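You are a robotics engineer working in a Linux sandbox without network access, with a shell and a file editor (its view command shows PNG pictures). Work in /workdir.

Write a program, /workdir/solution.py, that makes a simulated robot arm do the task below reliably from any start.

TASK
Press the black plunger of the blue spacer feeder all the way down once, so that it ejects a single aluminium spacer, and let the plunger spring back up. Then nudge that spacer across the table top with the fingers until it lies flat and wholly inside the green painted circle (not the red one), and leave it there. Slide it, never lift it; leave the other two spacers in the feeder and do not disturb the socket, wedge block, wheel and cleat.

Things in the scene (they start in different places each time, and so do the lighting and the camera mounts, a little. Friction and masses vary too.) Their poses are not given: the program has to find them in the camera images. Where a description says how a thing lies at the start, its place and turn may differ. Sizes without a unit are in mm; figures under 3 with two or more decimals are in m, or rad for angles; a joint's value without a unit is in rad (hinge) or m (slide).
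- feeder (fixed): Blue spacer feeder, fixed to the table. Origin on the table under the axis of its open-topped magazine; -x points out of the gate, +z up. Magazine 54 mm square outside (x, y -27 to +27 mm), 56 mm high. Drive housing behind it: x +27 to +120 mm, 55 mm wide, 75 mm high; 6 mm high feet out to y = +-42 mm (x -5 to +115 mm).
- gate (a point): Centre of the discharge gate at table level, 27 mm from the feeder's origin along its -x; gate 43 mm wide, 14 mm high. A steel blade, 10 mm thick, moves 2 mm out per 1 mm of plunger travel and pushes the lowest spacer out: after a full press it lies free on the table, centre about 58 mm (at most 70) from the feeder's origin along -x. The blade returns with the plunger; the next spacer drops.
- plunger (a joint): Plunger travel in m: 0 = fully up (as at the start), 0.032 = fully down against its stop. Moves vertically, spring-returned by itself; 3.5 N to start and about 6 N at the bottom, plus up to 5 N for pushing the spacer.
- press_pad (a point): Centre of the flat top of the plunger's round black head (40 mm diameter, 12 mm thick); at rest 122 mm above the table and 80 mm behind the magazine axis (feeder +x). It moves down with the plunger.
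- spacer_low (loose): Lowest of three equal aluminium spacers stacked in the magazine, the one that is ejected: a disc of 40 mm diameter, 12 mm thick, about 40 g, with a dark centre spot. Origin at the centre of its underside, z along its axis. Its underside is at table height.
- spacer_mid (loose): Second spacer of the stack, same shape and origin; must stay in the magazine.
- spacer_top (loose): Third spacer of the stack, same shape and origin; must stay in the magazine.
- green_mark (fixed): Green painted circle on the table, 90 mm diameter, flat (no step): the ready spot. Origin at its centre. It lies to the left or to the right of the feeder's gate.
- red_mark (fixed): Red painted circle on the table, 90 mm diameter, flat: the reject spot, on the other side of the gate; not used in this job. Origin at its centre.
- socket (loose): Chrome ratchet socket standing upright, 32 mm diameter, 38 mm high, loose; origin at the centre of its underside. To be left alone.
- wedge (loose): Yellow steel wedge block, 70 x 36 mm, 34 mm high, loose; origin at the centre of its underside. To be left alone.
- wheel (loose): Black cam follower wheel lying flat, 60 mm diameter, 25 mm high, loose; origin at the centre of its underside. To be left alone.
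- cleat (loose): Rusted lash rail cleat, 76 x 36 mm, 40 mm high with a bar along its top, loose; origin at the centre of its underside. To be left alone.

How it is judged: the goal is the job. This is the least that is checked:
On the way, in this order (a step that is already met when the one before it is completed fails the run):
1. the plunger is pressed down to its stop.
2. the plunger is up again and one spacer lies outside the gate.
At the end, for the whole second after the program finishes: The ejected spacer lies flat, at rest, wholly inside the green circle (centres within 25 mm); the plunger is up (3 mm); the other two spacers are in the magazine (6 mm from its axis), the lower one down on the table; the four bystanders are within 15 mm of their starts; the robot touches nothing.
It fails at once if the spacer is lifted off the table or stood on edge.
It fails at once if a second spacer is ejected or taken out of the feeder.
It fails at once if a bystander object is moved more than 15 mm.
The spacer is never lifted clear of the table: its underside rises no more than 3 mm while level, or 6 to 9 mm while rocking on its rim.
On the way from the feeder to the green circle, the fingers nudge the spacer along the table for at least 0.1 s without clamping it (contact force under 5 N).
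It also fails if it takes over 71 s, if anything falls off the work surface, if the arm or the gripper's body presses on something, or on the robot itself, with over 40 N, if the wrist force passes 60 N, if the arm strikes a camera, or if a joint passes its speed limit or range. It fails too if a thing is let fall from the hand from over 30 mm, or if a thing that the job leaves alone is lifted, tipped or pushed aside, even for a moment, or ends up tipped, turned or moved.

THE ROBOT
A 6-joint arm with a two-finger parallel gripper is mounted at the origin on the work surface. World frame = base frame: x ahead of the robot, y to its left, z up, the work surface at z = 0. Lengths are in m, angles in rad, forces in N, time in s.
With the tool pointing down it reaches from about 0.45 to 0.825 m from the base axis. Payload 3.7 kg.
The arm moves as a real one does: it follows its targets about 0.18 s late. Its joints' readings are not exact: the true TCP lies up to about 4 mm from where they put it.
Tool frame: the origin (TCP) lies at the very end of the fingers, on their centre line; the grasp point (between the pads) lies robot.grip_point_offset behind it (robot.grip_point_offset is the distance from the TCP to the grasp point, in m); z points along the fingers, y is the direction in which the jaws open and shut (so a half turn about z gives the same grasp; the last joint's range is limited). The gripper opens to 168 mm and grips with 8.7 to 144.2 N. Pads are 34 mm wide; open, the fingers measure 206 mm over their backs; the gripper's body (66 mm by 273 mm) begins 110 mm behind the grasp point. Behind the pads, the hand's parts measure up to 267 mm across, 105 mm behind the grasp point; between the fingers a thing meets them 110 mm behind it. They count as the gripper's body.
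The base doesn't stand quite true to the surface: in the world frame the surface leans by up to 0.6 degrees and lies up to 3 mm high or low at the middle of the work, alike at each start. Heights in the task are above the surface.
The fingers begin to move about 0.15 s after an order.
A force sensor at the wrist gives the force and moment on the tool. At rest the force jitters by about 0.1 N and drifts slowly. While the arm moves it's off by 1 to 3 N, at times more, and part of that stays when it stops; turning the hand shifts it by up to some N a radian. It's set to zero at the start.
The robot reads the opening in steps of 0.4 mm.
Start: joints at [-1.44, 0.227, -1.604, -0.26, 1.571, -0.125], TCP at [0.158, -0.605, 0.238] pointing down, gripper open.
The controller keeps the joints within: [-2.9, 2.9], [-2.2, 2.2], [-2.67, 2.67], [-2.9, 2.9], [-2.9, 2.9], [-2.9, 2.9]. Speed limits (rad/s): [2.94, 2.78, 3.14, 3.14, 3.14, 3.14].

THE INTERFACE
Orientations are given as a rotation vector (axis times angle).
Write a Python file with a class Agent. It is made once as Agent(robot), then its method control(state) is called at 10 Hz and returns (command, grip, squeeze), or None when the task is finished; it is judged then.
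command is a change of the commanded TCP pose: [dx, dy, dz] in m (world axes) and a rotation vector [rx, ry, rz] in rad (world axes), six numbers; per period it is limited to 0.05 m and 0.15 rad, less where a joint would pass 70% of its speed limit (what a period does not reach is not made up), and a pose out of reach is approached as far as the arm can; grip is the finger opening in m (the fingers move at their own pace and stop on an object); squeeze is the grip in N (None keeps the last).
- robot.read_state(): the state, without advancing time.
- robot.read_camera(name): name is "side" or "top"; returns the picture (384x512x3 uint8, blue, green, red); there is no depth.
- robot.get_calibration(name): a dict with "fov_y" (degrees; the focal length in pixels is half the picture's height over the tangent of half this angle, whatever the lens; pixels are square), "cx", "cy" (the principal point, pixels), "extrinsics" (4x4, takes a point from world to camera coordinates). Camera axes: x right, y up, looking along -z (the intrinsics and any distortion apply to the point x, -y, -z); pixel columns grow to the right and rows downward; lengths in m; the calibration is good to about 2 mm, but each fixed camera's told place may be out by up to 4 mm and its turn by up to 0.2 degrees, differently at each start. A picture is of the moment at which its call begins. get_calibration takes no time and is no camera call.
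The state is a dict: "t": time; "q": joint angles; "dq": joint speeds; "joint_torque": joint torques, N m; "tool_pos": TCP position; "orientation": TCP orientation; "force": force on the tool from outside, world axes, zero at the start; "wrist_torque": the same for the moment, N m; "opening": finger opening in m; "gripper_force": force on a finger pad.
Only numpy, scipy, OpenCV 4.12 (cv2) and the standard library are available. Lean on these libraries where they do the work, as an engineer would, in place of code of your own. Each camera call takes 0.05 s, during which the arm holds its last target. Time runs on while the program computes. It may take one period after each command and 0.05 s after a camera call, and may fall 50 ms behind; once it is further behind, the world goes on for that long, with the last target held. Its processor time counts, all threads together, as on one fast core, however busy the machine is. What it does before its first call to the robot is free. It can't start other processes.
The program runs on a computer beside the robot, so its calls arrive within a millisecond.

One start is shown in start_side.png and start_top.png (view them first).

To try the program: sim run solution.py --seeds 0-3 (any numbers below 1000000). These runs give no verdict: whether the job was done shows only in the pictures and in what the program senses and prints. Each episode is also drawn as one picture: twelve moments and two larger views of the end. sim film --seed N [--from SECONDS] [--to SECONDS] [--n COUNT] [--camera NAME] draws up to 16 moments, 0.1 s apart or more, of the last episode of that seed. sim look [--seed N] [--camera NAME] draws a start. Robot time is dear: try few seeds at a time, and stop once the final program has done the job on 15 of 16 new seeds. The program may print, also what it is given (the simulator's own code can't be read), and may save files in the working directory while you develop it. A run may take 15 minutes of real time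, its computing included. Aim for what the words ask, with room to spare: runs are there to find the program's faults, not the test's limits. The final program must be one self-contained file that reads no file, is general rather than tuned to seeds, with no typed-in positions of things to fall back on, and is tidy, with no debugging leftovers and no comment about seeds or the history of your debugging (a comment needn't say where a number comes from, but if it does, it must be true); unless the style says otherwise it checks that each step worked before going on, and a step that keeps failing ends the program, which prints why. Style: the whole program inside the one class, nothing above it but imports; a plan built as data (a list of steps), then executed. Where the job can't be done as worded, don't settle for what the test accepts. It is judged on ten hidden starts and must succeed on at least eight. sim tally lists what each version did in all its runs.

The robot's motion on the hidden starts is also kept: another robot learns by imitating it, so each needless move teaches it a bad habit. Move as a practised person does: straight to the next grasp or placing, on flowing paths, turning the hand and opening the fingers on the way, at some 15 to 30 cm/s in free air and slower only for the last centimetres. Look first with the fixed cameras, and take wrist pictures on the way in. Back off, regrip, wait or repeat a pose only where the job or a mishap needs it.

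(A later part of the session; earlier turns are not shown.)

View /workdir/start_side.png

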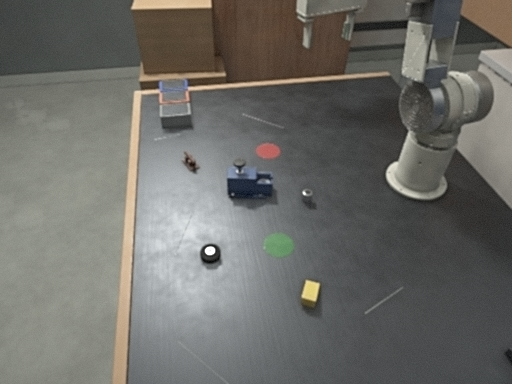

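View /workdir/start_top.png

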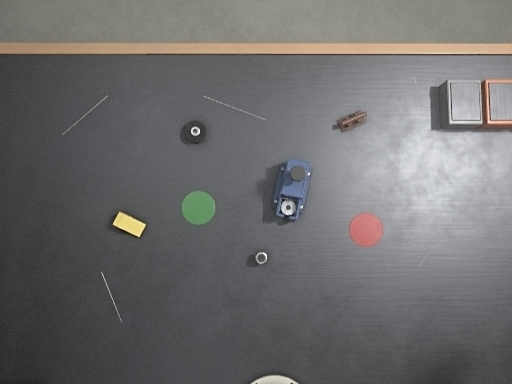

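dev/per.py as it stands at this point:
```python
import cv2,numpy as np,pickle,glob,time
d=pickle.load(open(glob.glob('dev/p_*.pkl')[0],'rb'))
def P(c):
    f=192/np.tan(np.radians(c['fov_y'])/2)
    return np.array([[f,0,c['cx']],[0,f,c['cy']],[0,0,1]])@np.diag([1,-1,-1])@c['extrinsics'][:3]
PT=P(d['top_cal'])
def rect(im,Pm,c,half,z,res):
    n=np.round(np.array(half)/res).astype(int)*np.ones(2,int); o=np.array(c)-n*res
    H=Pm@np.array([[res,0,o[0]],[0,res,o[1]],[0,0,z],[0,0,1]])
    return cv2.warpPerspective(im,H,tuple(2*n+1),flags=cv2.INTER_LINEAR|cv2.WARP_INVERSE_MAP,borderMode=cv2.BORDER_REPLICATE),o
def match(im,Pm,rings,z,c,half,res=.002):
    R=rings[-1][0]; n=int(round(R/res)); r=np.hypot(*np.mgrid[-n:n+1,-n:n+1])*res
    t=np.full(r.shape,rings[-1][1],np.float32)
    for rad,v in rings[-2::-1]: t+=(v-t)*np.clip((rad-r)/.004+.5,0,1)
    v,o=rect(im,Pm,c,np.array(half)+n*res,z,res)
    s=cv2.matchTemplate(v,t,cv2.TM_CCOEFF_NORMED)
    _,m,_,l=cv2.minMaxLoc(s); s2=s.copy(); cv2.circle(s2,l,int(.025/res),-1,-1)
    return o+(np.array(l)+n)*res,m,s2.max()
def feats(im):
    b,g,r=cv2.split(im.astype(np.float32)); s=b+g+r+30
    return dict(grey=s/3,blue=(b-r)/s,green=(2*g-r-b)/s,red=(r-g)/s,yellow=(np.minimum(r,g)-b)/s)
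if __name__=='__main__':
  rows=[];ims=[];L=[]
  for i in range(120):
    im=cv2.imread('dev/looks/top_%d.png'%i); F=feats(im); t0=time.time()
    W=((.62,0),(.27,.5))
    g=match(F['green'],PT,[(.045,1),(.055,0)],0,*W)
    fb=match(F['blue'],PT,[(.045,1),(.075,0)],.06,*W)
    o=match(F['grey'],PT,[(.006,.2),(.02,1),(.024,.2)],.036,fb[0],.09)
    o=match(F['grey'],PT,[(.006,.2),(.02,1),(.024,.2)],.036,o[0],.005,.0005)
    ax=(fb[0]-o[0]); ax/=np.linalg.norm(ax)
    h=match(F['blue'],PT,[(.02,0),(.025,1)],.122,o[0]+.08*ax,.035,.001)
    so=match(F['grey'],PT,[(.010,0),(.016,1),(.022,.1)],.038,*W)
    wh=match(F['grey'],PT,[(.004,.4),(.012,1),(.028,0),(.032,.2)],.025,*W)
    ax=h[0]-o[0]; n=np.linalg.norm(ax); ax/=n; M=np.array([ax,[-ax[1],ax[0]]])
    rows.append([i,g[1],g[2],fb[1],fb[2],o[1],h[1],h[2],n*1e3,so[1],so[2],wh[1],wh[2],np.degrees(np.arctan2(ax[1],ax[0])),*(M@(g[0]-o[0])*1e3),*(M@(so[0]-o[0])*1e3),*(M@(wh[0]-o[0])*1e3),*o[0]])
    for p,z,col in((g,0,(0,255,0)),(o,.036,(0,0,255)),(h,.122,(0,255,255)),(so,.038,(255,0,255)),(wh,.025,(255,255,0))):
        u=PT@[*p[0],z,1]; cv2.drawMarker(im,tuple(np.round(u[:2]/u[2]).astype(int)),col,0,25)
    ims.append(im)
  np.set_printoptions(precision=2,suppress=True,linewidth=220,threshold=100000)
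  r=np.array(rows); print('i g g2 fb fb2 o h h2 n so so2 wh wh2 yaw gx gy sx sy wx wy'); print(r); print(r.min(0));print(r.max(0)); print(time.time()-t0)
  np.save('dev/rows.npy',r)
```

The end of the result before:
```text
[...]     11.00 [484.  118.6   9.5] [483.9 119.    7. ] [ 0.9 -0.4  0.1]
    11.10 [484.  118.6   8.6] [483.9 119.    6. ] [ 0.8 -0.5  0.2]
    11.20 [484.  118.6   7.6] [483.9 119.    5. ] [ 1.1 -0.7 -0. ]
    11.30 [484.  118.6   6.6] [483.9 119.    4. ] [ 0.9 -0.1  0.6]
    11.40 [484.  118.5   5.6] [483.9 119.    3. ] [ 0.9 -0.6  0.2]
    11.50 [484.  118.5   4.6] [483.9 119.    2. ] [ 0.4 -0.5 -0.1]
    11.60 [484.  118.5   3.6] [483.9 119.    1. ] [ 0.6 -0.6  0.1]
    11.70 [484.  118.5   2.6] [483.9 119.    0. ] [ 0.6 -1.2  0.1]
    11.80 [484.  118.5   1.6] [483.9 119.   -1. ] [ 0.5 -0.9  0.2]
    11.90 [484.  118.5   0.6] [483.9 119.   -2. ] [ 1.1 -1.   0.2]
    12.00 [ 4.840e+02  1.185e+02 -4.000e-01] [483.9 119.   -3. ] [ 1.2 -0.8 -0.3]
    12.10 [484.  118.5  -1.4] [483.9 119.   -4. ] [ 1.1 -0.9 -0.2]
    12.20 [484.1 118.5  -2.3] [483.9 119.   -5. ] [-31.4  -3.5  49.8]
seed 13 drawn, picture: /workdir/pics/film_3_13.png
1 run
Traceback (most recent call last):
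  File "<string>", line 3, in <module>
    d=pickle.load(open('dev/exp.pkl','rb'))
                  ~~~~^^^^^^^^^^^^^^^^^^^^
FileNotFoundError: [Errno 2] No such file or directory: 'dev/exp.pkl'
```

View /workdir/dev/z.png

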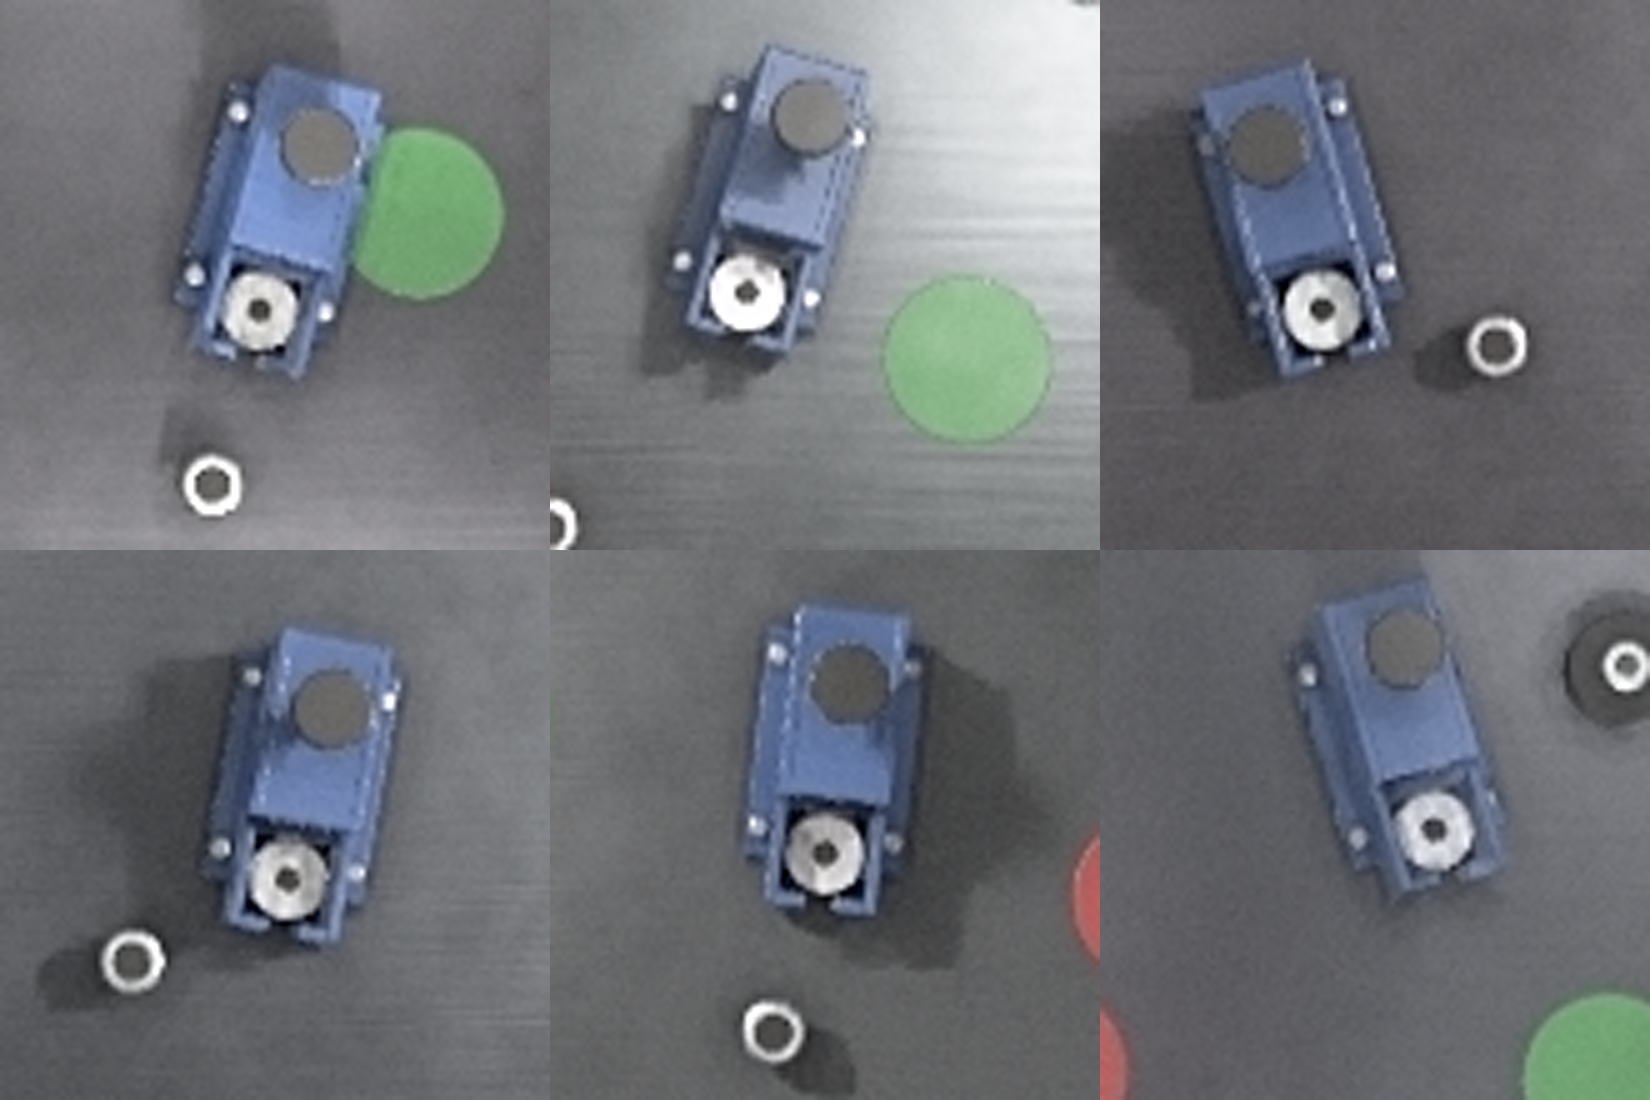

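```bash
cd /workdir; sim film --seed 13 --from 7 --to 10.5 --n 4 --camera side; sim film --seed 13 --from 7 --to 10.5 --n 4 --camera top
```

View /workdir/pics/film_3_13.png

```text
picture: /workdir/pics/part_0_13.png
picture: /workdir/pics/part_1_13.png
```

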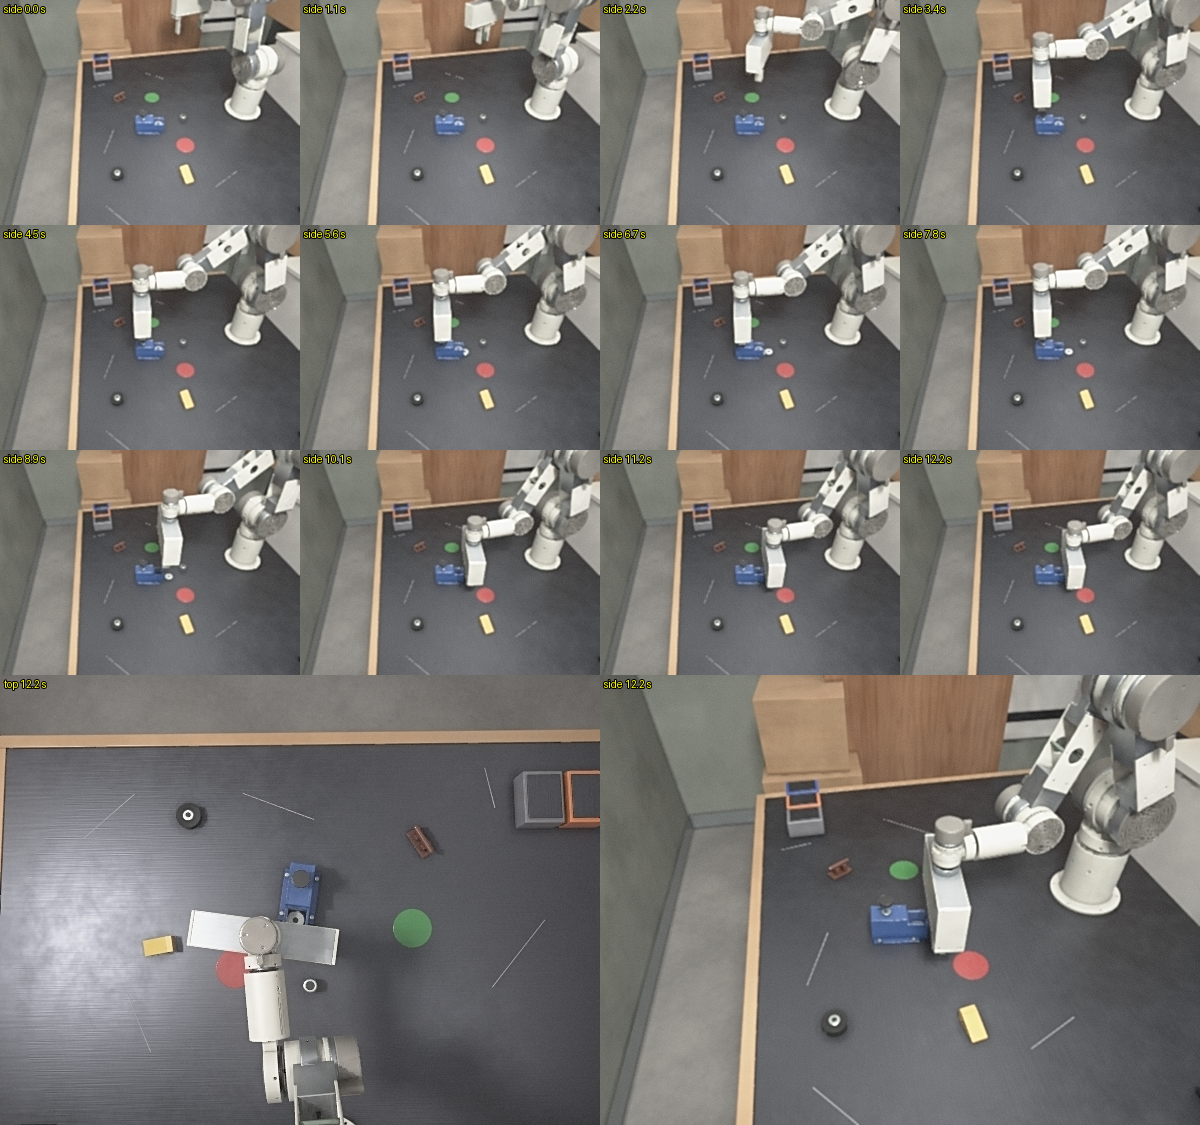

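```bash
cd /workdir; cat > solution.py <<'E'
import cv2
import numpy as np
from scipy.interpolate import BPoly
from scipy.spatial.transform import Rotation


class Agent:
    """Ejects one spacer from the feeder and nudges it into the green circle.

    The fingers stay shut: their tips press the plunger, and the flat back of one finger pushes
    the spacer. Points and directions in the table's plane are complex numbers x + iy. A pose is
    (x, y, z, heading) with the tool pointing down; the heading is that of the jaws' axis.
    """

    # The things (m). The feeder's outline is (x0, x1, half width) boxes in its own frame.
    FEEDER_BOXES = ((-0.027, 0.120, 0.0275), (-0.005, 0.115, 0.042))
    MAGAZINE_HEIGHT, HOUSING_HEIGHT = 0.056, 0.075
    PAD_OFFSET, PAD_HEIGHT, PAD_RADIUS, STROKE = 0.080, 0.122, 0.020, 0.032
    SPACER_RADIUS, SPACER_HEIGHT, EJECT_DISTANCE = 0.020, 0.012, 0.058
    BYSTANDER_RADII = {"socket": 0.016, "wheel": 0.030, "wedge": 0.046, "cleat": 0.048}

    # How each thing looks: colour channel, height, rings as (outer radius, relative level).
    LOOKS = {
        "feeder": ("blue", 0.060, ((0.045, 1), (0.075, 0))),
        "stack": ("grey", 0.036, ((0.006, 0.2), (0.020, 1), (0.024, 0.2))),
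        "pad": ("blue", 0.122, ((0.020, 0), (0.025, 1))),
        "spacer": ("grey", 0.012, ((0.006, 0.2), (0.020, 1), (0.025, 0.2))),
        "green": ("green", 0.0, ((0.045, 1), (0.055, 0))),
        "red": ("red", 0.0, ((0.045, 1), (0.055, 0))),
        "socket": ("grey", 0.038, ((0.010, 0), (0.016, 1), (0.022, 0.1))),
        "wheel": ("grey", 0.025, ((0.004, 0.4), (0.012, 1), (0.028, 0), (0.032, 0.2))),
        "wedge": ("yellow", 0.020, ((0.025, 1), (0.050, 0))),
        "cleat": ("red", 0.020, ((0.025, 1), (0.050, 0))),
    }
    SEARCH_CENTRE, SEARCH_HALF = 0.58, (0.32, 0.52)  # the table ahead of the robot

    # The hand (m): half sizes along and across the heading.
    FINGERS, BODY = (0.019, 0.017), (0.137, 0.033)
    PUSH_HEIGHT = 0.0055  # fingertips above the table
    STANDOFF = 0.013      # gap to the spacer as the fingers come down
    LEAD = 0.014          # the spacer rolls outwards in a bend, so the hand turns this much early
    INNER_REACH = 0.45
    GOOD_ENOUGH = 0.017   # spacer's centre from the circle's; wholly inside is 0.025

    PERIOD = 0.1
    TRAVEL_SPEED, PUSH_SPEED, TURN_RATE, ACCELERATION = 0.30, 0.12, 0.9, 0.6

    def __init__(self, robot):
        self.robot = robot
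        self.state = robot.read_state()
        self.cameras = {name: self.projection(robot.get_calibration(name))
                        for name in ("top", "side")}
        self.bias = {"top": 0j, "side": 0j}
        self.plunger_seen_up = False
        # A step returns None, or why it failed; the plan then resumes at the step "redo".
        self.plan = [
            dict(name="survey", act=self.survey, redo="survey", tries=3),
            dict(name="press", act=self.press, redo="press", tries=2),
            dict(name="see spacer", act=self.see_ejected, redo="see spacer", tries=3),
            dict(name="route", act=self.choose_route, redo="route", tries=1),
            dict(name="get behind", act=self.get_behind, redo="get behind", tries=1),
            dict(name="plunger up", act=self.see_plunger_up, redo="plunger up", tries=5),
            dict(name="nudge", act=self.nudge, redo="withdraw", tries=3),
            dict(name="withdraw", act=self.withdraw, redo="withdraw", tries=2),
            dict(name="in circle", act=self.check_in_circle, redo="route", tries=4),
        ]
        self.commands = self.execute()

    def control(self, state):
        self.state = state
        return next(self.commands, None)

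    def execute(self):
        names = [step["name"] for step in self.plan]
        failures = dict.fromkeys(names, 0)
        index = 0
        while index < len(self.plan):
            step = self.plan[index]
            outcome = step["act"]()
            fault = (yield from outcome) if hasattr(outcome, "send") else outcome
            if fault is None:
                index += 1
                continue
            failures[step["name"]] += 1
            if failures[step["name"]] >= step["tries"]:
                print(f"Stopped at step '{step['name']}': {fault}.")
                return
            print(f"Step '{step['name']}': {fault}; going on from '{step['redo']}'.")
            index = names.index(step["redo"])
        print(f"Done: the spacer lies {1000 * abs(self.spacer - self.green):.0f} mm "
              "from the centre of the green circle.")

    # ------------------------------------------------------------------ steps

    def survey(self):
        """Find everything from above, while the arm is still out of the picture."""
        self.bias = {"top": 0j, "side": 0j}
        top, side = self.look("top"), self.look("side")
        seen = {name: self.find(top, name) for name in ("feeder", "green", "red")}
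        middle = seen["feeder"][0]
        origin = (seen.setdefault("stack", self.find(top, "stack", middle, 0.09)))[0]
        behind = origin + self.PAD_OFFSET * self.unit(middle - origin)
        seen["pad"] = self.find(top, "pad", behind, 0.035)
        taken = [(middle, 0.05), (origin, 0.04), (seen["red"][0], 0.0)]
        for name in self.BYSTANDER_RADII:
            seen[name] = self.find(top, name, avoid=taken)
        missing = [name for name, (_, score) in seen.items() if score < 0.4]
        if missing:
            return "cannot see: " + ", ".join(missing)
        if abs(abs(seen["pad"][0] - origin) - self.PAD_OFFSET) > 0.012:
            return "the plunger and the magazine do not fit the feeder's shape"

        # The cameras disagree a little about the painted circles: meet half way.
        marks = [(seen[name][0], *self.find(side, name, seen[name][0], 0.025))
                 for name in ("green", "red")]
        gaps = [aside - above for above, aside, score in marks if score > 0.85]
        half = np.mean(gaps) / 2 if gaps else 0j
        self.bias = {"top": half, "side": -half}
        places = {name: place + half for name, (place, _) in seen.items()}

        self.origin, self.pad, self.green = places["stack"], places["pad"], places["green"]
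        self.axis = self.unit(self.pad - self.origin)
        self.bystanders = [(places[name], radius) for name, radius in self.BYSTANDER_RADII.items()]
        self.pad_at_rest = self.pad_patch(side, 0.0)
        self.map_obstacles()

        state = self.robot.read_state()
        jaws = Rotation.from_rotvec(state["orientation"]).apply([0, 1, 0])
        self.pose = np.array([*state["tool_pos"], np.arctan2(jaws[1], jaws[0])])
        return None

    def press(self):
        """Swoop onto the plunger and press until the force jumps at its stop.

        The arm is stiff, so it creeps over the last millimetres. The stop lies one stroke below
        the height at which the spring was first felt; it also gives the table's height.
        """
        doubt = 0.008  # in the height of the table as the robot reads it
        above = self.pose_at(self.pad, self.PAD_HEIGHT + doubt, self.nearest_heading(1j * self.axis))
        yield from self.glide(self.arch(above, above[2], 0.19, above[2] + 0.005),
                              self.TRAVEL_SPEED, end_speed=0.025)
        free, loads, free_height = [self.state["force"][2]], [0.0], above[2]
        while True:
            height = self.state["tool_pos"][2]
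            load = self.state["force"][2] - np.median(free)
            if load < 2.0 or height > above[2]:
                free.append(self.state["force"][2])
                free_height = height
            stop = free_height - self.STROKE + 0.001
            if height < stop + 0.002 and load > max(9.0, np.median(loads[-5:]) + 4.0):
                self.table = height - (self.PAD_HEIGHT - self.STROKE)
                yield self.command(self.pose + [0, 0, 0.0015, 0])
                return None
            if load > 20.0:
                fault = "the plunger jams above its stop"
                break
            if free_height < self.PAD_HEIGHT - 2 * doubt or height < stop - doubt:
                fault = "the plunger or its stop was not felt"
                break
            loads.append(load)
            fastest = 0.005 if free_height - height > 0.004 else 0.0025
            descent = np.clip(0.45 * (self.pose[2] - stop), 0.0003, fastest)
            yield self.command(self.pose - [0, 0, descent, 0])
        yield from self.glide([self.pose, above + [0, 0, 0.01, 0]], self.PUSH_SPEED)
        return fault

    def see_ejected(self):
        if self.see_spacer(self.origin - self.EJECT_DISTANCE * self.axis, 0.018):
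            return None
        yield from self.uncover(self.origin)
        return "no spacer is seen outside the gate"

    def choose_route(self):
        """Choose one flowing push to the circle or, if that is too tight, a push into the open."""
        around = self.green + np.outer([0, 0.005, 0.010], self.compass(16)).ravel()
        room = np.minimum(self.clearance(around), self.SPACER_RADIUS + 0.012)
        goal = around[np.argmax(room - 0.3 * abs(around - self.green))]
        cost, self.route = self.best_route(self.spacer, goal, 5, 8)
        if cost > abs(goal - self.spacer) + 0.3:
            stages = self.spacer + np.outer([0.04, 0.07], self.compass(36) * self.axis).ravel()
            first = self.routes(self.spacer, (self.spacer + stages) / 2, stages, 1.0)
            costs = self.route_costs(first) + 0.15
            for k in np.argsort(costs)[:8]:
                if costs[k] < cost:
                    total = costs[k] + self.best_route(stages[k], goal, 15, 4)[0]
                    if total < cost:
                        cost, self.route = total, [part[k] for part in first]
        return None if np.isfinite(cost) else "there is no room to push the spacer"

    def get_behind(self):
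        """Rise, which lets the plunger spring back, and come down behind the spacer."""
        spacer, facing, _ = self.route
        behind = spacer[0] - (self.SPACER_RADIUS + self.FINGERS[0] + self.STANDOFF) * facing[0]
        target = self.pose_at(behind, self.table + self.PUSH_HEIGHT, self.nearest_heading(facing[0]))
        on_plunger = abs(complex(*self.pose[:2]) - self.pad) < self.PAD_RADIUS
        lift, top = (self.PAD_HEIGHT, 0.16) if on_plunger else (0.0, 0.10)
        path = self.arch(target, self.table + lift, self.table + top,
                         self.table + self.MAGAZINE_HEIGHT + 0.01)
        yield from self.glide(path, self.TRAVEL_SPEED)

    def see_plunger_up(self):
        """Find the height at which the plunger's head looks most as it did at the start."""
        if self.plunger_seen_up:
            return None
        side = self.look("side")
        travels = np.arange(0, self.STROKE + 0.001, 0.002)
        scores = [cv2.matchTemplate(self.pad_patch(side, travel), self.pad_at_rest,
                                    cv2.TM_CCOEFF_NORMED).item() for travel in travels]
        travel = travels[np.argmax(scores)]
        self.plunger_seen_up = travel < 0.003
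        if self.plunger_seen_up:
            return None
        yield self.command(self.pose)
        return f"the plunger is still {1000 * travel:.0f} mm down"

    def nudge(self):
        """Push the spacer along the route, and let go if anything resists."""
        spacer, facing, _ = self.route
        tips = spacer - (self.SPACER_RADIUS + self.FINGERS[0]) * facing
        headings = self.pose[3] + np.unwrap(np.angle(facing / facing[0]))
        path = [self.pose] + [self.pose_at(p, self.pose[2], h) for p, h in zip(tips, headings)]
        self.spacer = spacer[-1]
        unloaded = self.state["force"]
        for command in self.glide(path, self.PUSH_SPEED, acceleration=0.25):
            yield command
            if np.linalg.norm(self.state["force"] - unloaded) > 10.0:
                here = complex(*self.state["tool_pos"][:2])
                self.spacer = spacer[np.argmin(abs(tips - here))]
                yield self.command(np.r_[self.state["tool_pos"], self.pose[3]] + [0, 0, 0.001, 0])
                return "something resists the push"
        return None

    def withdraw(self):
        """Draw the fingers back and up, and see where the spacer lies."""
        clear = self.table + self.HOUSING_HEIGHT + 0.015
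        if self.pose[2] < clear - 0.001:
            here = complex(*self.pose[:2])
            back = here + 0.008 * self.unit(here - self.spacer)
            controls = [self.pose] + [self.pose_at(back, z, self.pose[3])
                                      for z in (self.pose[2], self.pose[2] + 0.01, clear)]
            yield from self.glide(self.bezier(controls), self.TRAVEL_SPEED)
            yield self.command(self.pose)
        if self.see_spacer(self.spacer, 0.04):
            return None
        yield from self.uncover(self.spacer)
        return None if self.see_spacer(self.spacer, 0.35) else "the spacer is not seen"

    def check_in_circle(self):
        miss = abs(self.spacer - self.green)
        if miss > self.GOOD_ENOUGH:
            return f"the spacer is still {1000 * miss:.0f} mm from the circle's centre"
        return None

    # ------------------------------------------------------------------ seeing

    @staticmethod
    def projection(calibration):
        focal = 192 / np.tan(np.radians(calibration["fov_y"]) / 2)
        lens = np.array([[focal, 0, calibration["cx"]], [0, focal, calibration["cy"]], [0, 0, 1]])
        return lens @ np.diag([1, -1, -1]) @ np.asarray(calibration["extrinsics"])[:3]

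    def look(self, camera):
        """Take a picture and split it into brightness and colour channels."""
        blue, green, red = cv2.split(self.robot.read_camera(camera).astype(np.float32))
        total = blue + green + red + 30
        return dict(camera=camera, grey=total / 765, blue=(blue - red) / total,
                    green=(2 * green - red - blue) / total, red=(red - green) / total,
                    yellow=(np.minimum(red, green) - blue) / total)

    def plan_view(self, picture, channel, centre, half, height, cell):
        """Resample a picture onto a level plane; returns it and the place of its first cell."""
        count = np.round(np.broadcast_to(half, 2) / cell).astype(int)
        corner = centre - cell * complex(*count)
        told = corner - self.bias[picture["camera"]]
        plane = np.array([[cell, 0, told.real], [0, cell, told.imag], [0, 0, height], [0, 0, 1]])
        view = cv2.warpPerspective(picture[channel], self.cameras[picture["camera"]] @ plane,
                                   tuple(2 * count + 1), borderMode=cv2.BORDER_REPLICATE,
                                   flags=cv2.INTER_LINEAR | cv2.WARP_INVERSE_MAP)
        return view, corner

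    def find(self, picture, name, centre=SEARCH_CENTRE, half=SEARCH_HALF, avoid=()):
        """Match a thing's rings, coarsely and then finely; returns its place and a score to 1."""
        channel, height, rings = self.LOOKS[name]
        for cell in (0.002, 0.0007):
            size = round(rings[-1][0] / cell)
            radius = cell * np.hypot(*np.mgrid[-size:size + 1, -size:size + 1])
            template = np.full(radius.shape, rings[-1][1], np.float32)
            for edge, level in rings[-2::-1]:
                template += (level - template) * np.clip((edge - radius) / 0.004 + 0.5, 0, 1)
            view, corner = self.plan_view(picture, channel, centre, np.add(half, size * cell),
                                          height, cell)
            scores = cv2.matchTemplate(view, template, cv2.TM_CCOEFF_NORMED)
            corner += size * cell * (1 + 1j)
            for place, reach in avoid:
                cv2.circle(scores, self.pixel((place - corner) / cell), round(reach / cell), -1, -1)
            _, score, _, best = cv2.minMaxLoc(scores)
            centre, half = corner + cell * complex(*best), 0.002
        return centre, score

    def see_spacer(self, near, half):
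        """Update the spacer's place from the first camera that sees it clearly."""
        others = [(self.origin, 0.04), (self.pad, 0.04)] + self.bystanders
        for camera in ("side", "top"):
            place, score = self.find(self.look(camera), "spacer", near, half, others)
            if score > 0.62:
                self.spacer = place
                return True
        return False

    def pad_patch(self, picture, travel):
        return self.plan_view(picture, "grey", self.pad, self.PAD_RADIUS + 0.004,
                              self.PAD_HEIGHT - 0.004 - travel, 0.001)[0]

    # ------------------------------------------------------------------ routes

    def map_obstacles(self):
        """Map the distance to the nearest obstacle in the feeder's frame, a millimetre a cell."""
        free = np.ones((1000, 1000), np.uint8)
        for x0, x1, y in self.FEEDER_BOXES:
            corners = [self.cell(self.origin + self.axis * c) for c in (x0 - 1j * y, x1 + 1j * y)]
            cv2.rectangle(free, *map(self.pixel, corners), 0, -1)
        for place, radius in self.bystanders:
            cv2.circle(free, self.pixel(self.cell(place)), round(1000 * radius), 0, -1)
        self.distances = cv2.distanceTransform(free, cv2.DIST_L2, cv2.DIST_MASK_PRECISE) / 1000

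    def cell(self, points):
        return (points - self.origin) * (1000 / self.axis) + (500 + 500j)

    def clearance(self, points):
        cells = self.cell(points) + (0.5 + 0.5j)
        return self.distances[cells.imag.astype(int).clip(0, 999), cells.real.astype(int).clip(0, 999)]

    def routes(self, start, via, goal, rounding):
        """Line-arc-line routes, one for each corner point `via`.

        Returns, a row for each, the spacer's places, the hand's directions and the bend's radius.
        """
        first, second = (via - start)[:, None], (goal - via)[:, None]
        turn = np.angle(second / first)
        tangent = rounding * np.minimum(abs(first), abs(second))
        radius = tangent / np.tan(abs(turn) / 2 + 1e-6)
        arc, run_in = radius * (abs(turn) + 2e-6), abs(first) - tangent
        along = (run_in + arc + abs(second) - tangent) * np.linspace(0, 1, 33) ** 1.3
        in_arc = np.clip(along - run_in, 0, arc)
        turned = turn * in_arc / arc
        spacer = (start + self.unit(second) * np.maximum(along - run_in - arc, 0)
                  + self.unit(first) * (np.minimum(along, run_in)
                                        + in_arc * np.sinc(turned / (2 * np.pi)) * np.exp(0.5j * turned)))
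        facing = self.unit(first) * np.exp(1j * turn * np.clip((along + self.LEAD - run_in) / arc, 0, 1))
        return spacer, facing, radius[:, 0]

    def route_costs(self, routes):
        """Length, plus prices for bends and for passing close to things; infinite if unsafe."""
        spacer, facing, radius = routes
        along = np.cumsum(abs(np.diff(spacer, prepend=spacer[:, :1])), axis=1)
        turn = abs(np.angle(facing[:, -1] / facing[:, 0]))
        spacer_gap = self.clearance(spacer) - self.SPACER_RADIUS
        drift = 0.002 + 0.02 * along
        spacer_risk = np.exp(-spacer_gap / drift)[:, 3:].max(axis=1)

        tips = spacer - (self.SPACER_RADIUS + self.FINGERS[0]) * facing
        tips = np.c_[tips[:, 0] - self.STANDOFF * facing[:, 0], tips]
        facing = np.c_[facing[:, 0], facing]
        rim = [complex(x * self.FINGERS[0], y * self.FINGERS[1])
               for x, y in ((1, 1), (0, 1), (-1, 1), (-1, 0), (-1, -1), (0, -1), (1, -1))]
        hand_gap = np.min([self.clearance(tips + p * facing).min(axis=1) for p in rim], axis=0)
        pad = (self.pad - tips) / facing  # the gripper's body passes at the plunger's height
        body_gap = np.hypot(np.maximum(abs(pad.real) - self.BODY[0], 0),
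                            np.maximum(abs(pad.imag) - self.BODY[1], 0)) - self.PAD_RADIUS
        hand_gap = np.minimum(hand_gap, body_gap.min(axis=1))

        cramped = np.maximum(self.INNER_REACH - abs(tips).min(axis=1), 0)
        costs = (along[:, -1] + turn * (0.05 + 0.001 / radius) + cramped
                 + 0.3 * spacer_risk + 0.8 * np.exp(-hand_gap / 0.005))
        safe = (hand_gap > 0.004) & (spacer_risk < 1) & (radius > 0.02) & (turn < 2.0)
        return np.where(safe, costs, np.inf)

    def best_route(self, start, goal, degrees, count):
        """The cheapest route whose corner lies on a fan of rays around the straight line."""
        fan = self.unit(goal - start) * np.exp(1j * np.radians(np.arange(-90, 91, degrees)))
        via = start + np.outer(fan, np.geomspace(0.02, 0.15, count) + 1e-5).ravel()
        rounding = np.repeat([0.4, 0.7, 1.0], len(via))[:, None]
        routes = self.routes(start, np.tile(via, 3), goal, rounding)
        costs = self.route_costs(routes)
        best = np.argmin(costs)
        return costs[best], [part[best] for part in routes]

    # ------------------------------------------------------------------ moving

    def command(self, pose):
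        change, self.pose = pose - self.pose, np.array(pose)
        return [*change[:3], 0.0, 0.0, change[3]], 0.0, 20.0

    def glide(self, path, speed, end_speed=0.0, acceleration=ACCELERATION):
        """Follow a line of poses within the limits on speed, turning and acceleration."""
        path = np.array(path)
        along = np.r_[0, np.cumsum(np.linalg.norm(np.diff(path[:, :3], axis=0), axis=1))]
        grid, step = np.linspace(0, along[-1], max(int(along[-1] / 0.003), 5), retstep=True)
        poses = np.column_stack([np.interp(grid, along, column) for column in path.T])
        slope = np.gradient(poses, step, axis=0)
        bend = np.linalg.norm(np.gradient(slope[:, :3], step, axis=0), axis=1)
        limit = np.minimum(np.minimum(speed, self.TURN_RATE / (abs(slope[:, 3]) + 1e-9)) ** 2,
                           1.5 * self.ACCELERATION / (bend + 1e-9))
        limit[0], limit[-1] = 0.0, end_speed ** 2
        speeds = np.sqrt((limit + 2 * acceleration * abs(grid[:, None] - grid)).min(axis=1))
        times = np.r_[0, np.cumsum(2 * step / (speeds[1:] + speeds[:-1]))]
        for t in np.linspace(0, times[-1], int(np.ceil(times[-1] / self.PERIOD)) + 1)[1:]:
            yield self.command(np.array([np.interp(t, times, column) for column in poses.T]))

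    def arch(self, target, lift, top, drop):
        """Straight up to height `lift`, over in a curve drawn to `top`, straight down from `drop`."""
        rise = max(self.pose[2], lift)
        controls = [(*pose[:2], z, pose[3]) for pose, z in
                    ((self.pose, rise), (self.pose, max(rise, top)), (target, top), (target, drop))]
        return [self.pose, *self.bezier(controls), target]

    def uncover(self, place):
        """Swing the arm aside, so that the top camera sees a place."""
        bearing = np.angle(place)
        aside = max(abs(place), 0.55) * np.exp(1j * (bearing + (0.45 if bearing > 0.1 else -0.45)))
        height = self.table + self.PAD_HEIGHT + 0.03
        target = self.pose_at(aside, height, self.pose[3])
        if np.linalg.norm(target - self.pose) > 0.01:
            yield from self.glide(self.arch(target, height - 0.02, height, height), self.TRAVEL_SPEED)
        yield self.command(self.pose)

    def nearest_heading(self, direction):
        """Of the two like headings along a direction, the one nearer the last joint's mid range."""
        middle = np.angle(self.origin) - np.pi / 2
        return middle + (np.angle(direction) - middle + np.pi / 2) % np.pi - np.pi / 2

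    @staticmethod
    def bezier(controls):
        return BPoly(np.array(controls)[:, None], [0, 1])(np.linspace(0, 1, 200))

    @staticmethod
    def pose_at(place, height, heading):
        return np.array([place.real, place.imag, height, heading])

    @staticmethod
    def compass(count):
        return np.exp(2j * np.pi * np.arange(count) / count)

    @staticmethod
    def unit(vector):
        return vector / abs(vector)

    @staticmethod
    def pixel(point):
        return round(point.real), round(point.imag)
E
cat > dev/off.py <<'E'
import sys,time,pickle,glob,cv2,numpy as np
sys.path.insert(0,'.'); from solution import Agent
cv2.setNumThreads(1)
d=pickle.load(open(glob.glob('dev/p_*.pkl')[0],'rb'))
class Rb:
    def __init__(s,i): s.i=i
    def read_state(s): return d['st']
    def get_calibration(s,n): return d[n+'_cal']
    def read_camera(s,n): return cv2.imread('dev/looks/top_%d.png'%s.i) if n=='top' else np.random.randint(0,255,(384,512,3),np.uint8)
class A(Agent):
    def find(s,p,name,*a,**k):
        r=Agent.find(s,p,name,*a,**k)
        if p['camera']=='top': s.sc[name]=r
        return r
ims=[];S=[]
seeds=range(int(sys.argv[1]),int(sys.argv[2]))
for i in seeds:
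    a=A(Rb(i)); a.sc={}; t0=time.process_time(); f=a.survey(); t1=time.process_time()
    S.append([v[1] for v in a.sc.values()])
    if f: print(i,f); continue
    im=Rb(i).read_camera('top'); im=cv2.resize(im,None,fx=2,fy=2)
    def px(p,z=0):
        u=a.cameras['top']@[p.real,p.imag,z,1]; return tuple(np.round(2*u[:2]/u[2]+.5).astype(int))
    for n,(p,s) in a.sc.items(): cv2.drawMarker(im,px(p,a.LOOKS[n][1]),(255,0,255),0,12,2)
    a.spacer=a.origin-.058*a.axis; info=[]
    for leg in range(3):
        t2=time.process_time(); f=a.choose_route(); t3=time.process_time()
        if f: info.append('NONE'); break
        sp,fa,r=a.route[:3]
        tips=sp-.039*fa
        for t,q in list(zip(np.r_[tips[0]-.013*fa[0],tips],np.r_[fa[0],fa]))[::4]:
            cv2.polylines(im,[np.array([px(t+q*c) for c in(.019+.017j,-.019+.017j,-.019-.017j,.019-.017j)])],True,(0,255,255),1)
        cv2.polylines(im,[np.array([px(p) for p in sp])],False,(0,0,255),2); cv2.circle(im,px(sp[0]),15,(255,255,255),1)
        hg=min(a.clearance(np.r_[tips[0]-.013*fa[0],tips]+np.r_[fa[0],fa]*complex(x,y)).min() for x in np.linspace(-.019,.019,7) for y in(-.017,.017))
        info.append('turn %.0f r %.0f hand %.0f disc %.0f (%.0fms)'%(np.degrees(np.angle(fa[-1]/fa[0])),min(r*1e3,999),hg*1e3,a.clearance(sp).min()*1e3-20,(t3-t2)*1e3))
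        a.spacer=sp[-1]
        if a.check_in_circle() is None: break
    print(i,'%.0fms'%((t1-t0)*1e3),' | '.join(info))
    im=im[150:660,200:880]; cv2.putText(im,str(i),(5,25),0,.9,(0,255,255),2); cv2.imwrite('dev/looks/plan_%d.png'%i,im)
print(list(a.sc)); S=np.array(S); print(S.min(0).round(2), [seeds[k] for k in S.argmin(0)])
E
cat > dev/mont.py <<'E'
import sys,cv2,numpy as np
L=[int(x) for x in sys.argv[2:]]; c=int(sys.argv[1]); im=[cv2.imread('dev/looks/plan_%d.png'%i) for i in L]
while len(im)%c: im.append(im[0]*0)
m=np.vstack([np.hstack(im[i:i+c]) for i in range(0,len(im),c)]); f=min(1,2000/m.shape[1]); cv2.imwrite('dev/m.png',cv2.resize(m,None,fx=f,fy=f,interpolation=cv2.INTER_AREA))
E
python3 dev/off.py 0 120
```

```text
0 122ms turn 14 r 239 hand 14 disc 11 (11ms)
1 100ms turn 0 r 999 hand 14 disc 11 (25ms) | turn 5 r 165 hand 18 disc 13 (9ms)
2 101ms turn 0 r 999 hand 13 disc 10 (9ms)
3 96ms turn -4 r 514 hand 13 disc 11 (9ms)
4 97ms turn 18 r 213 hand 15 disc 10 (10ms)
5 102ms turn 11 r 862 hand 13 disc 11 (10ms)
6 99ms turn -0 r 999 hand 10 disc 11 (10ms)
7 99ms turn -0 r 999 hand 8 disc 11 (9ms)
8 100ms turn -0 r 999 hand 13 disc 11 (10ms)
9 101ms turn 0 r 999 hand 13 disc 10 (10ms)
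10 99ms turn 9 r 258 hand 14 disc 10 (10ms)
11 101ms NONE
12 98ms turn 0 r 999 hand 14 disc 11 (25ms) | turn -4 r 288 hand 17 disc 13 (9ms)
13 104ms turn 15 r 298 hand 14 disc 9 (10ms)
14 99ms turn -12 r 325 hand 14 disc 10 (10ms)
15 102ms turn 36 r 85 hand 15 disc 9 (10ms)
16 108ms turn 18 r 176 hand 15 disc 10 (10ms)
17 102ms turn -10 r 451 hand 15 disc 10 (10ms)
18 104ms turn -0 r 999 hand 13 disc 11 (10ms)
19 104ms turn 20 r 158 hand 15 disc 9 (10ms)
20 103ms turn 0 r 999 hand 13 disc 11 (10ms)
21 109ms turn -0 r 999 hand 14 disc 11 (26ms) | turn 0 r 999 hand 15 disc 13 (9ms)
22 102ms turn -18 r 68 hand 9 disc 7 (10ms)
23 100ms turn 33 r 165 hand 13 disc 11 (10ms)
24 105ms turn 0 r 999 hand 14 disc 11 (25ms) | turn 8 r 139 hand 19 disc 13 (8ms)
25 101ms turn 5 r 485 hand 14 disc 10 (10ms)
26 100ms turn -12 r 318 hand 15 disc 10 (10ms)
27 100ms turn -7 r 408 hand 14 disc 11 (9ms)
28 98ms turn 0 r 999 hand 14 disc 11 (26ms) | turn -32 r 155 hand 25 disc 17 (9ms)
29 106ms NONE
30 102ms turn -45 r 95 hand 15 disc 9 (10ms)
31 101ms turn 21 r 257 hand 14 disc 11 (10ms)
32 85ms turn -8 r 346 hand 8 disc 11 (7ms)
33 80ms turn 0 r 999 hand 13 disc 11 (7ms)
34 77ms turn 11 r 246 hand 14 disc 10 (7ms)
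35 91ms turn -0 r 999 hand 14 disc 11 (20ms) | turn 0 r 999 hand 33 disc 30 (7ms)
36 91ms turn 11 r 239 hand 14 disc 10 (7ms)
37 104ms turn -21 r 215 hand 15 disc 9 (10ms)
38 95ms turn 9 r 346 hand 14 disc 9 (8ms)
39 81ms turn 4 r 556 hand 9 disc 5 (9ms)
40 97ms turn 4 r 530 hand 14 disc 10 (7ms)
41 82ms turn -19 r 360 hand 13 disc 11 (8ms)
42 105ms turn 11 r 931 hand 13 disc 11 (7ms)
43 76ms turn -51 r 148 hand 10 disc 11 (7ms)
44 80ms turn -8 r 623 hand 12 disc 11 (7ms)
45 79ms turn -24 r 205 hand 15 disc 10 (10ms)
46 96ms turn -32 r 184 hand 13 disc 11 (7ms)
47 103ms turn -0 r 999 hand 13 disc 11 (10ms)
48 100ms turn -15 r 217 hand 15 disc 10 (10ms)
49 109ms turn -17 r 218 hand 12 disc 9 (8ms)
50 73ms turn -14 r 224 hand 15 disc 10 (7ms)
51 101ms turn 10 r 692 hand 14 disc 11 (10ms)
52 85ms turn -31 r 184 hand 13 disc 11 (10ms)
53 103ms turn 37 r 134 hand 4 disc 4 (18ms)
54 98ms turn 6 r 801 hand 14 disc 10 (9ms)
55 92ms turn -0 r 999 hand 14 disc 11 (16ms) | turn 0 r 999 hand 34 disc 32 (9ms)
56 92ms turn 0 r 999 hand 12 disc 11 (7ms)
57 90ms turn -22 r 271 hand 14 disc 11 (7ms)
58 73ms turn -8 r 345 hand 14 disc 10 (7ms)
59 72ms turn -7 r 562 hand 12 disc 11 (7ms)
60 86ms turn -34 r 130 hand 15 disc 10 (9ms)
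61 95ms turn -0 r 999 hand 14 disc 11 (25ms) | turn -5 r 162 hand 18 disc 13 (8ms)
62 82ms turn 12 r 320 hand 15 disc 10 (8ms)
63 71ms turn -17 r 410 hand 13 disc 11 (7ms)
64 71ms turn 0 r 999 hand 13 disc 10 (7ms)
65 72ms NONE
66 76ms turn 0 r 999 hand 13 disc 11 (8ms)
67 72ms turn -0 r 999 hand 13 disc 11 (7ms)
68 71ms turn -0 r 999 hand 14 disc 11 (7ms)
69 70ms turn -37 r 118 hand 15 disc 9 (7ms)
70 73ms turn -33 r 165 hand 12 disc 11 (7ms)
71 72ms turn -7 r 233 hand 14 disc 10 (7ms)
72 75ms turn 0 r 999 hand 14 disc 11 (19ms) | turn 8 r 136 hand 19 disc 13 (6ms)
73 71ms turn -29 r 73 hand 15 disc 9 (7ms)
74 72ms turn -14 r 273 hand 6 disc 11 (7ms)
75 87ms NONE
76 91ms turn -7 r 999 hand 13 disc 11 (7ms)
77 87ms turn -28 r 111 hand 15 disc 9 (7ms)
78 90ms turn 44 r 110 hand 10 disc 11 (11ms)
79 104ms turn 89 r 39 hand 4 disc 2 (26ms)
80 100ms turn -0 r 999 hand 13 disc 10 (10ms)
81 102ms turn -0 r 999 hand 11 disc 11 (9ms)
82 98ms turn -61 r 130 hand 9 disc 11 (10ms)
83 100ms turn 10 r 219 hand 14 disc 11 (10ms)
84 97ms turn 11 r 328 hand 10 disc 11 (10ms)
85 97ms turn 25 r 174 hand 13 disc 11 (10ms)
86 97ms turn 4 r 373 hand 13 disc 11 (10ms)
87 102ms turn 10 r 471 hand 14 disc 11 (10ms)
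88 87ms turn -103 r 103 hand 7 disc 11 (17ms)
89 98ms turn 24 r 155 hand 11 disc 11 (9ms)
90 98ms turn -32 r 176 hand 13 disc 11 (10ms)
91 100ms turn 3 r 428 hand 13 disc 11 (9ms)
92 95ms turn 12 r 395 hand 14 disc 11 (10ms)
93 104ms turn -0 r 999 hand 14 disc 11 (25ms) | turn -4 r 284 hand 18 disc 13 (9ms)
94 104ms turn 21 r 255 hand 13 disc 11 (7ms)
95 93ms turn 20 r 223 hand 15 disc 10 (9ms)
96 84ms turn 10 r 338 hand 14 disc 10 (7ms)
97 96ms turn -7 r 240 hand 14 disc 11 (7ms)
98 95ms turn 5 r 491 hand 12 disc 8 (9ms)
99 81ms turn -22 r 142 hand 15 disc 10 (10ms)
100 103ms turn -0 r 999 hand 14 disc 11 (26ms) | turn -10 r 82 hand 20 disc 13 (9ms)
101 113ms turn -0 r 999 hand 14 disc 11 (10ms)
102 83ms turn -14 r 150 hand 15 disc 9 (7ms)
103 89ms turn -53 r 77 hand 16 disc 6 (7ms)
104 87ms turn 4 r 410 hand 14 disc 11 (7ms)
105 83ms turn -0 r 999 hand 13 disc 10 (7ms)
106 93ms turn 9 r 440 hand 11 disc 11 (7ms)
107 80ms turn -0 r 999 hand 13 disc 11 (7ms)
108 87ms turn 33 r 172 hand 14 disc 11 (8ms)
109 92ms turn 11 r 238 hand 14 disc 10 (9ms)
110 89ms turn -11 r 521 hand 14 disc 11 (9ms)
111 85ms turn -46 r 135 hand 6 disc 11 (20ms)
112 88ms turn -0 r 999 hand 14 disc 11 (18ms) | turn -5 r 159 hand 17 disc 13 (8ms)
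113 81ms NONE
114 94ms turn -10 r 460 hand 14 disc 11 (10ms)
115 83ms turn -11 r 292 hand 8 disc 11 (9ms)
116 77ms turn -35 r 127 hand 15 disc 9 (8ms)
117 77ms turn -22 r 466 hand 12 disc 11 (7ms)
118 74ms turn 23 r 411 hand 12 disc 11 (7ms)
119 74ms turn 0 r 999 hand 6 disc 11 (7ms)
['feeder', 'green', 'red', 'stack', 'pad', 'socket', 'wheel', 'wedge', 'cleat']
[0.58 0.88 0.85 0.65 0.71 0.68 0.63 0.72 0.7 ] [66, 11, 0, 27, 73, 99, 15, 39, 82]
```

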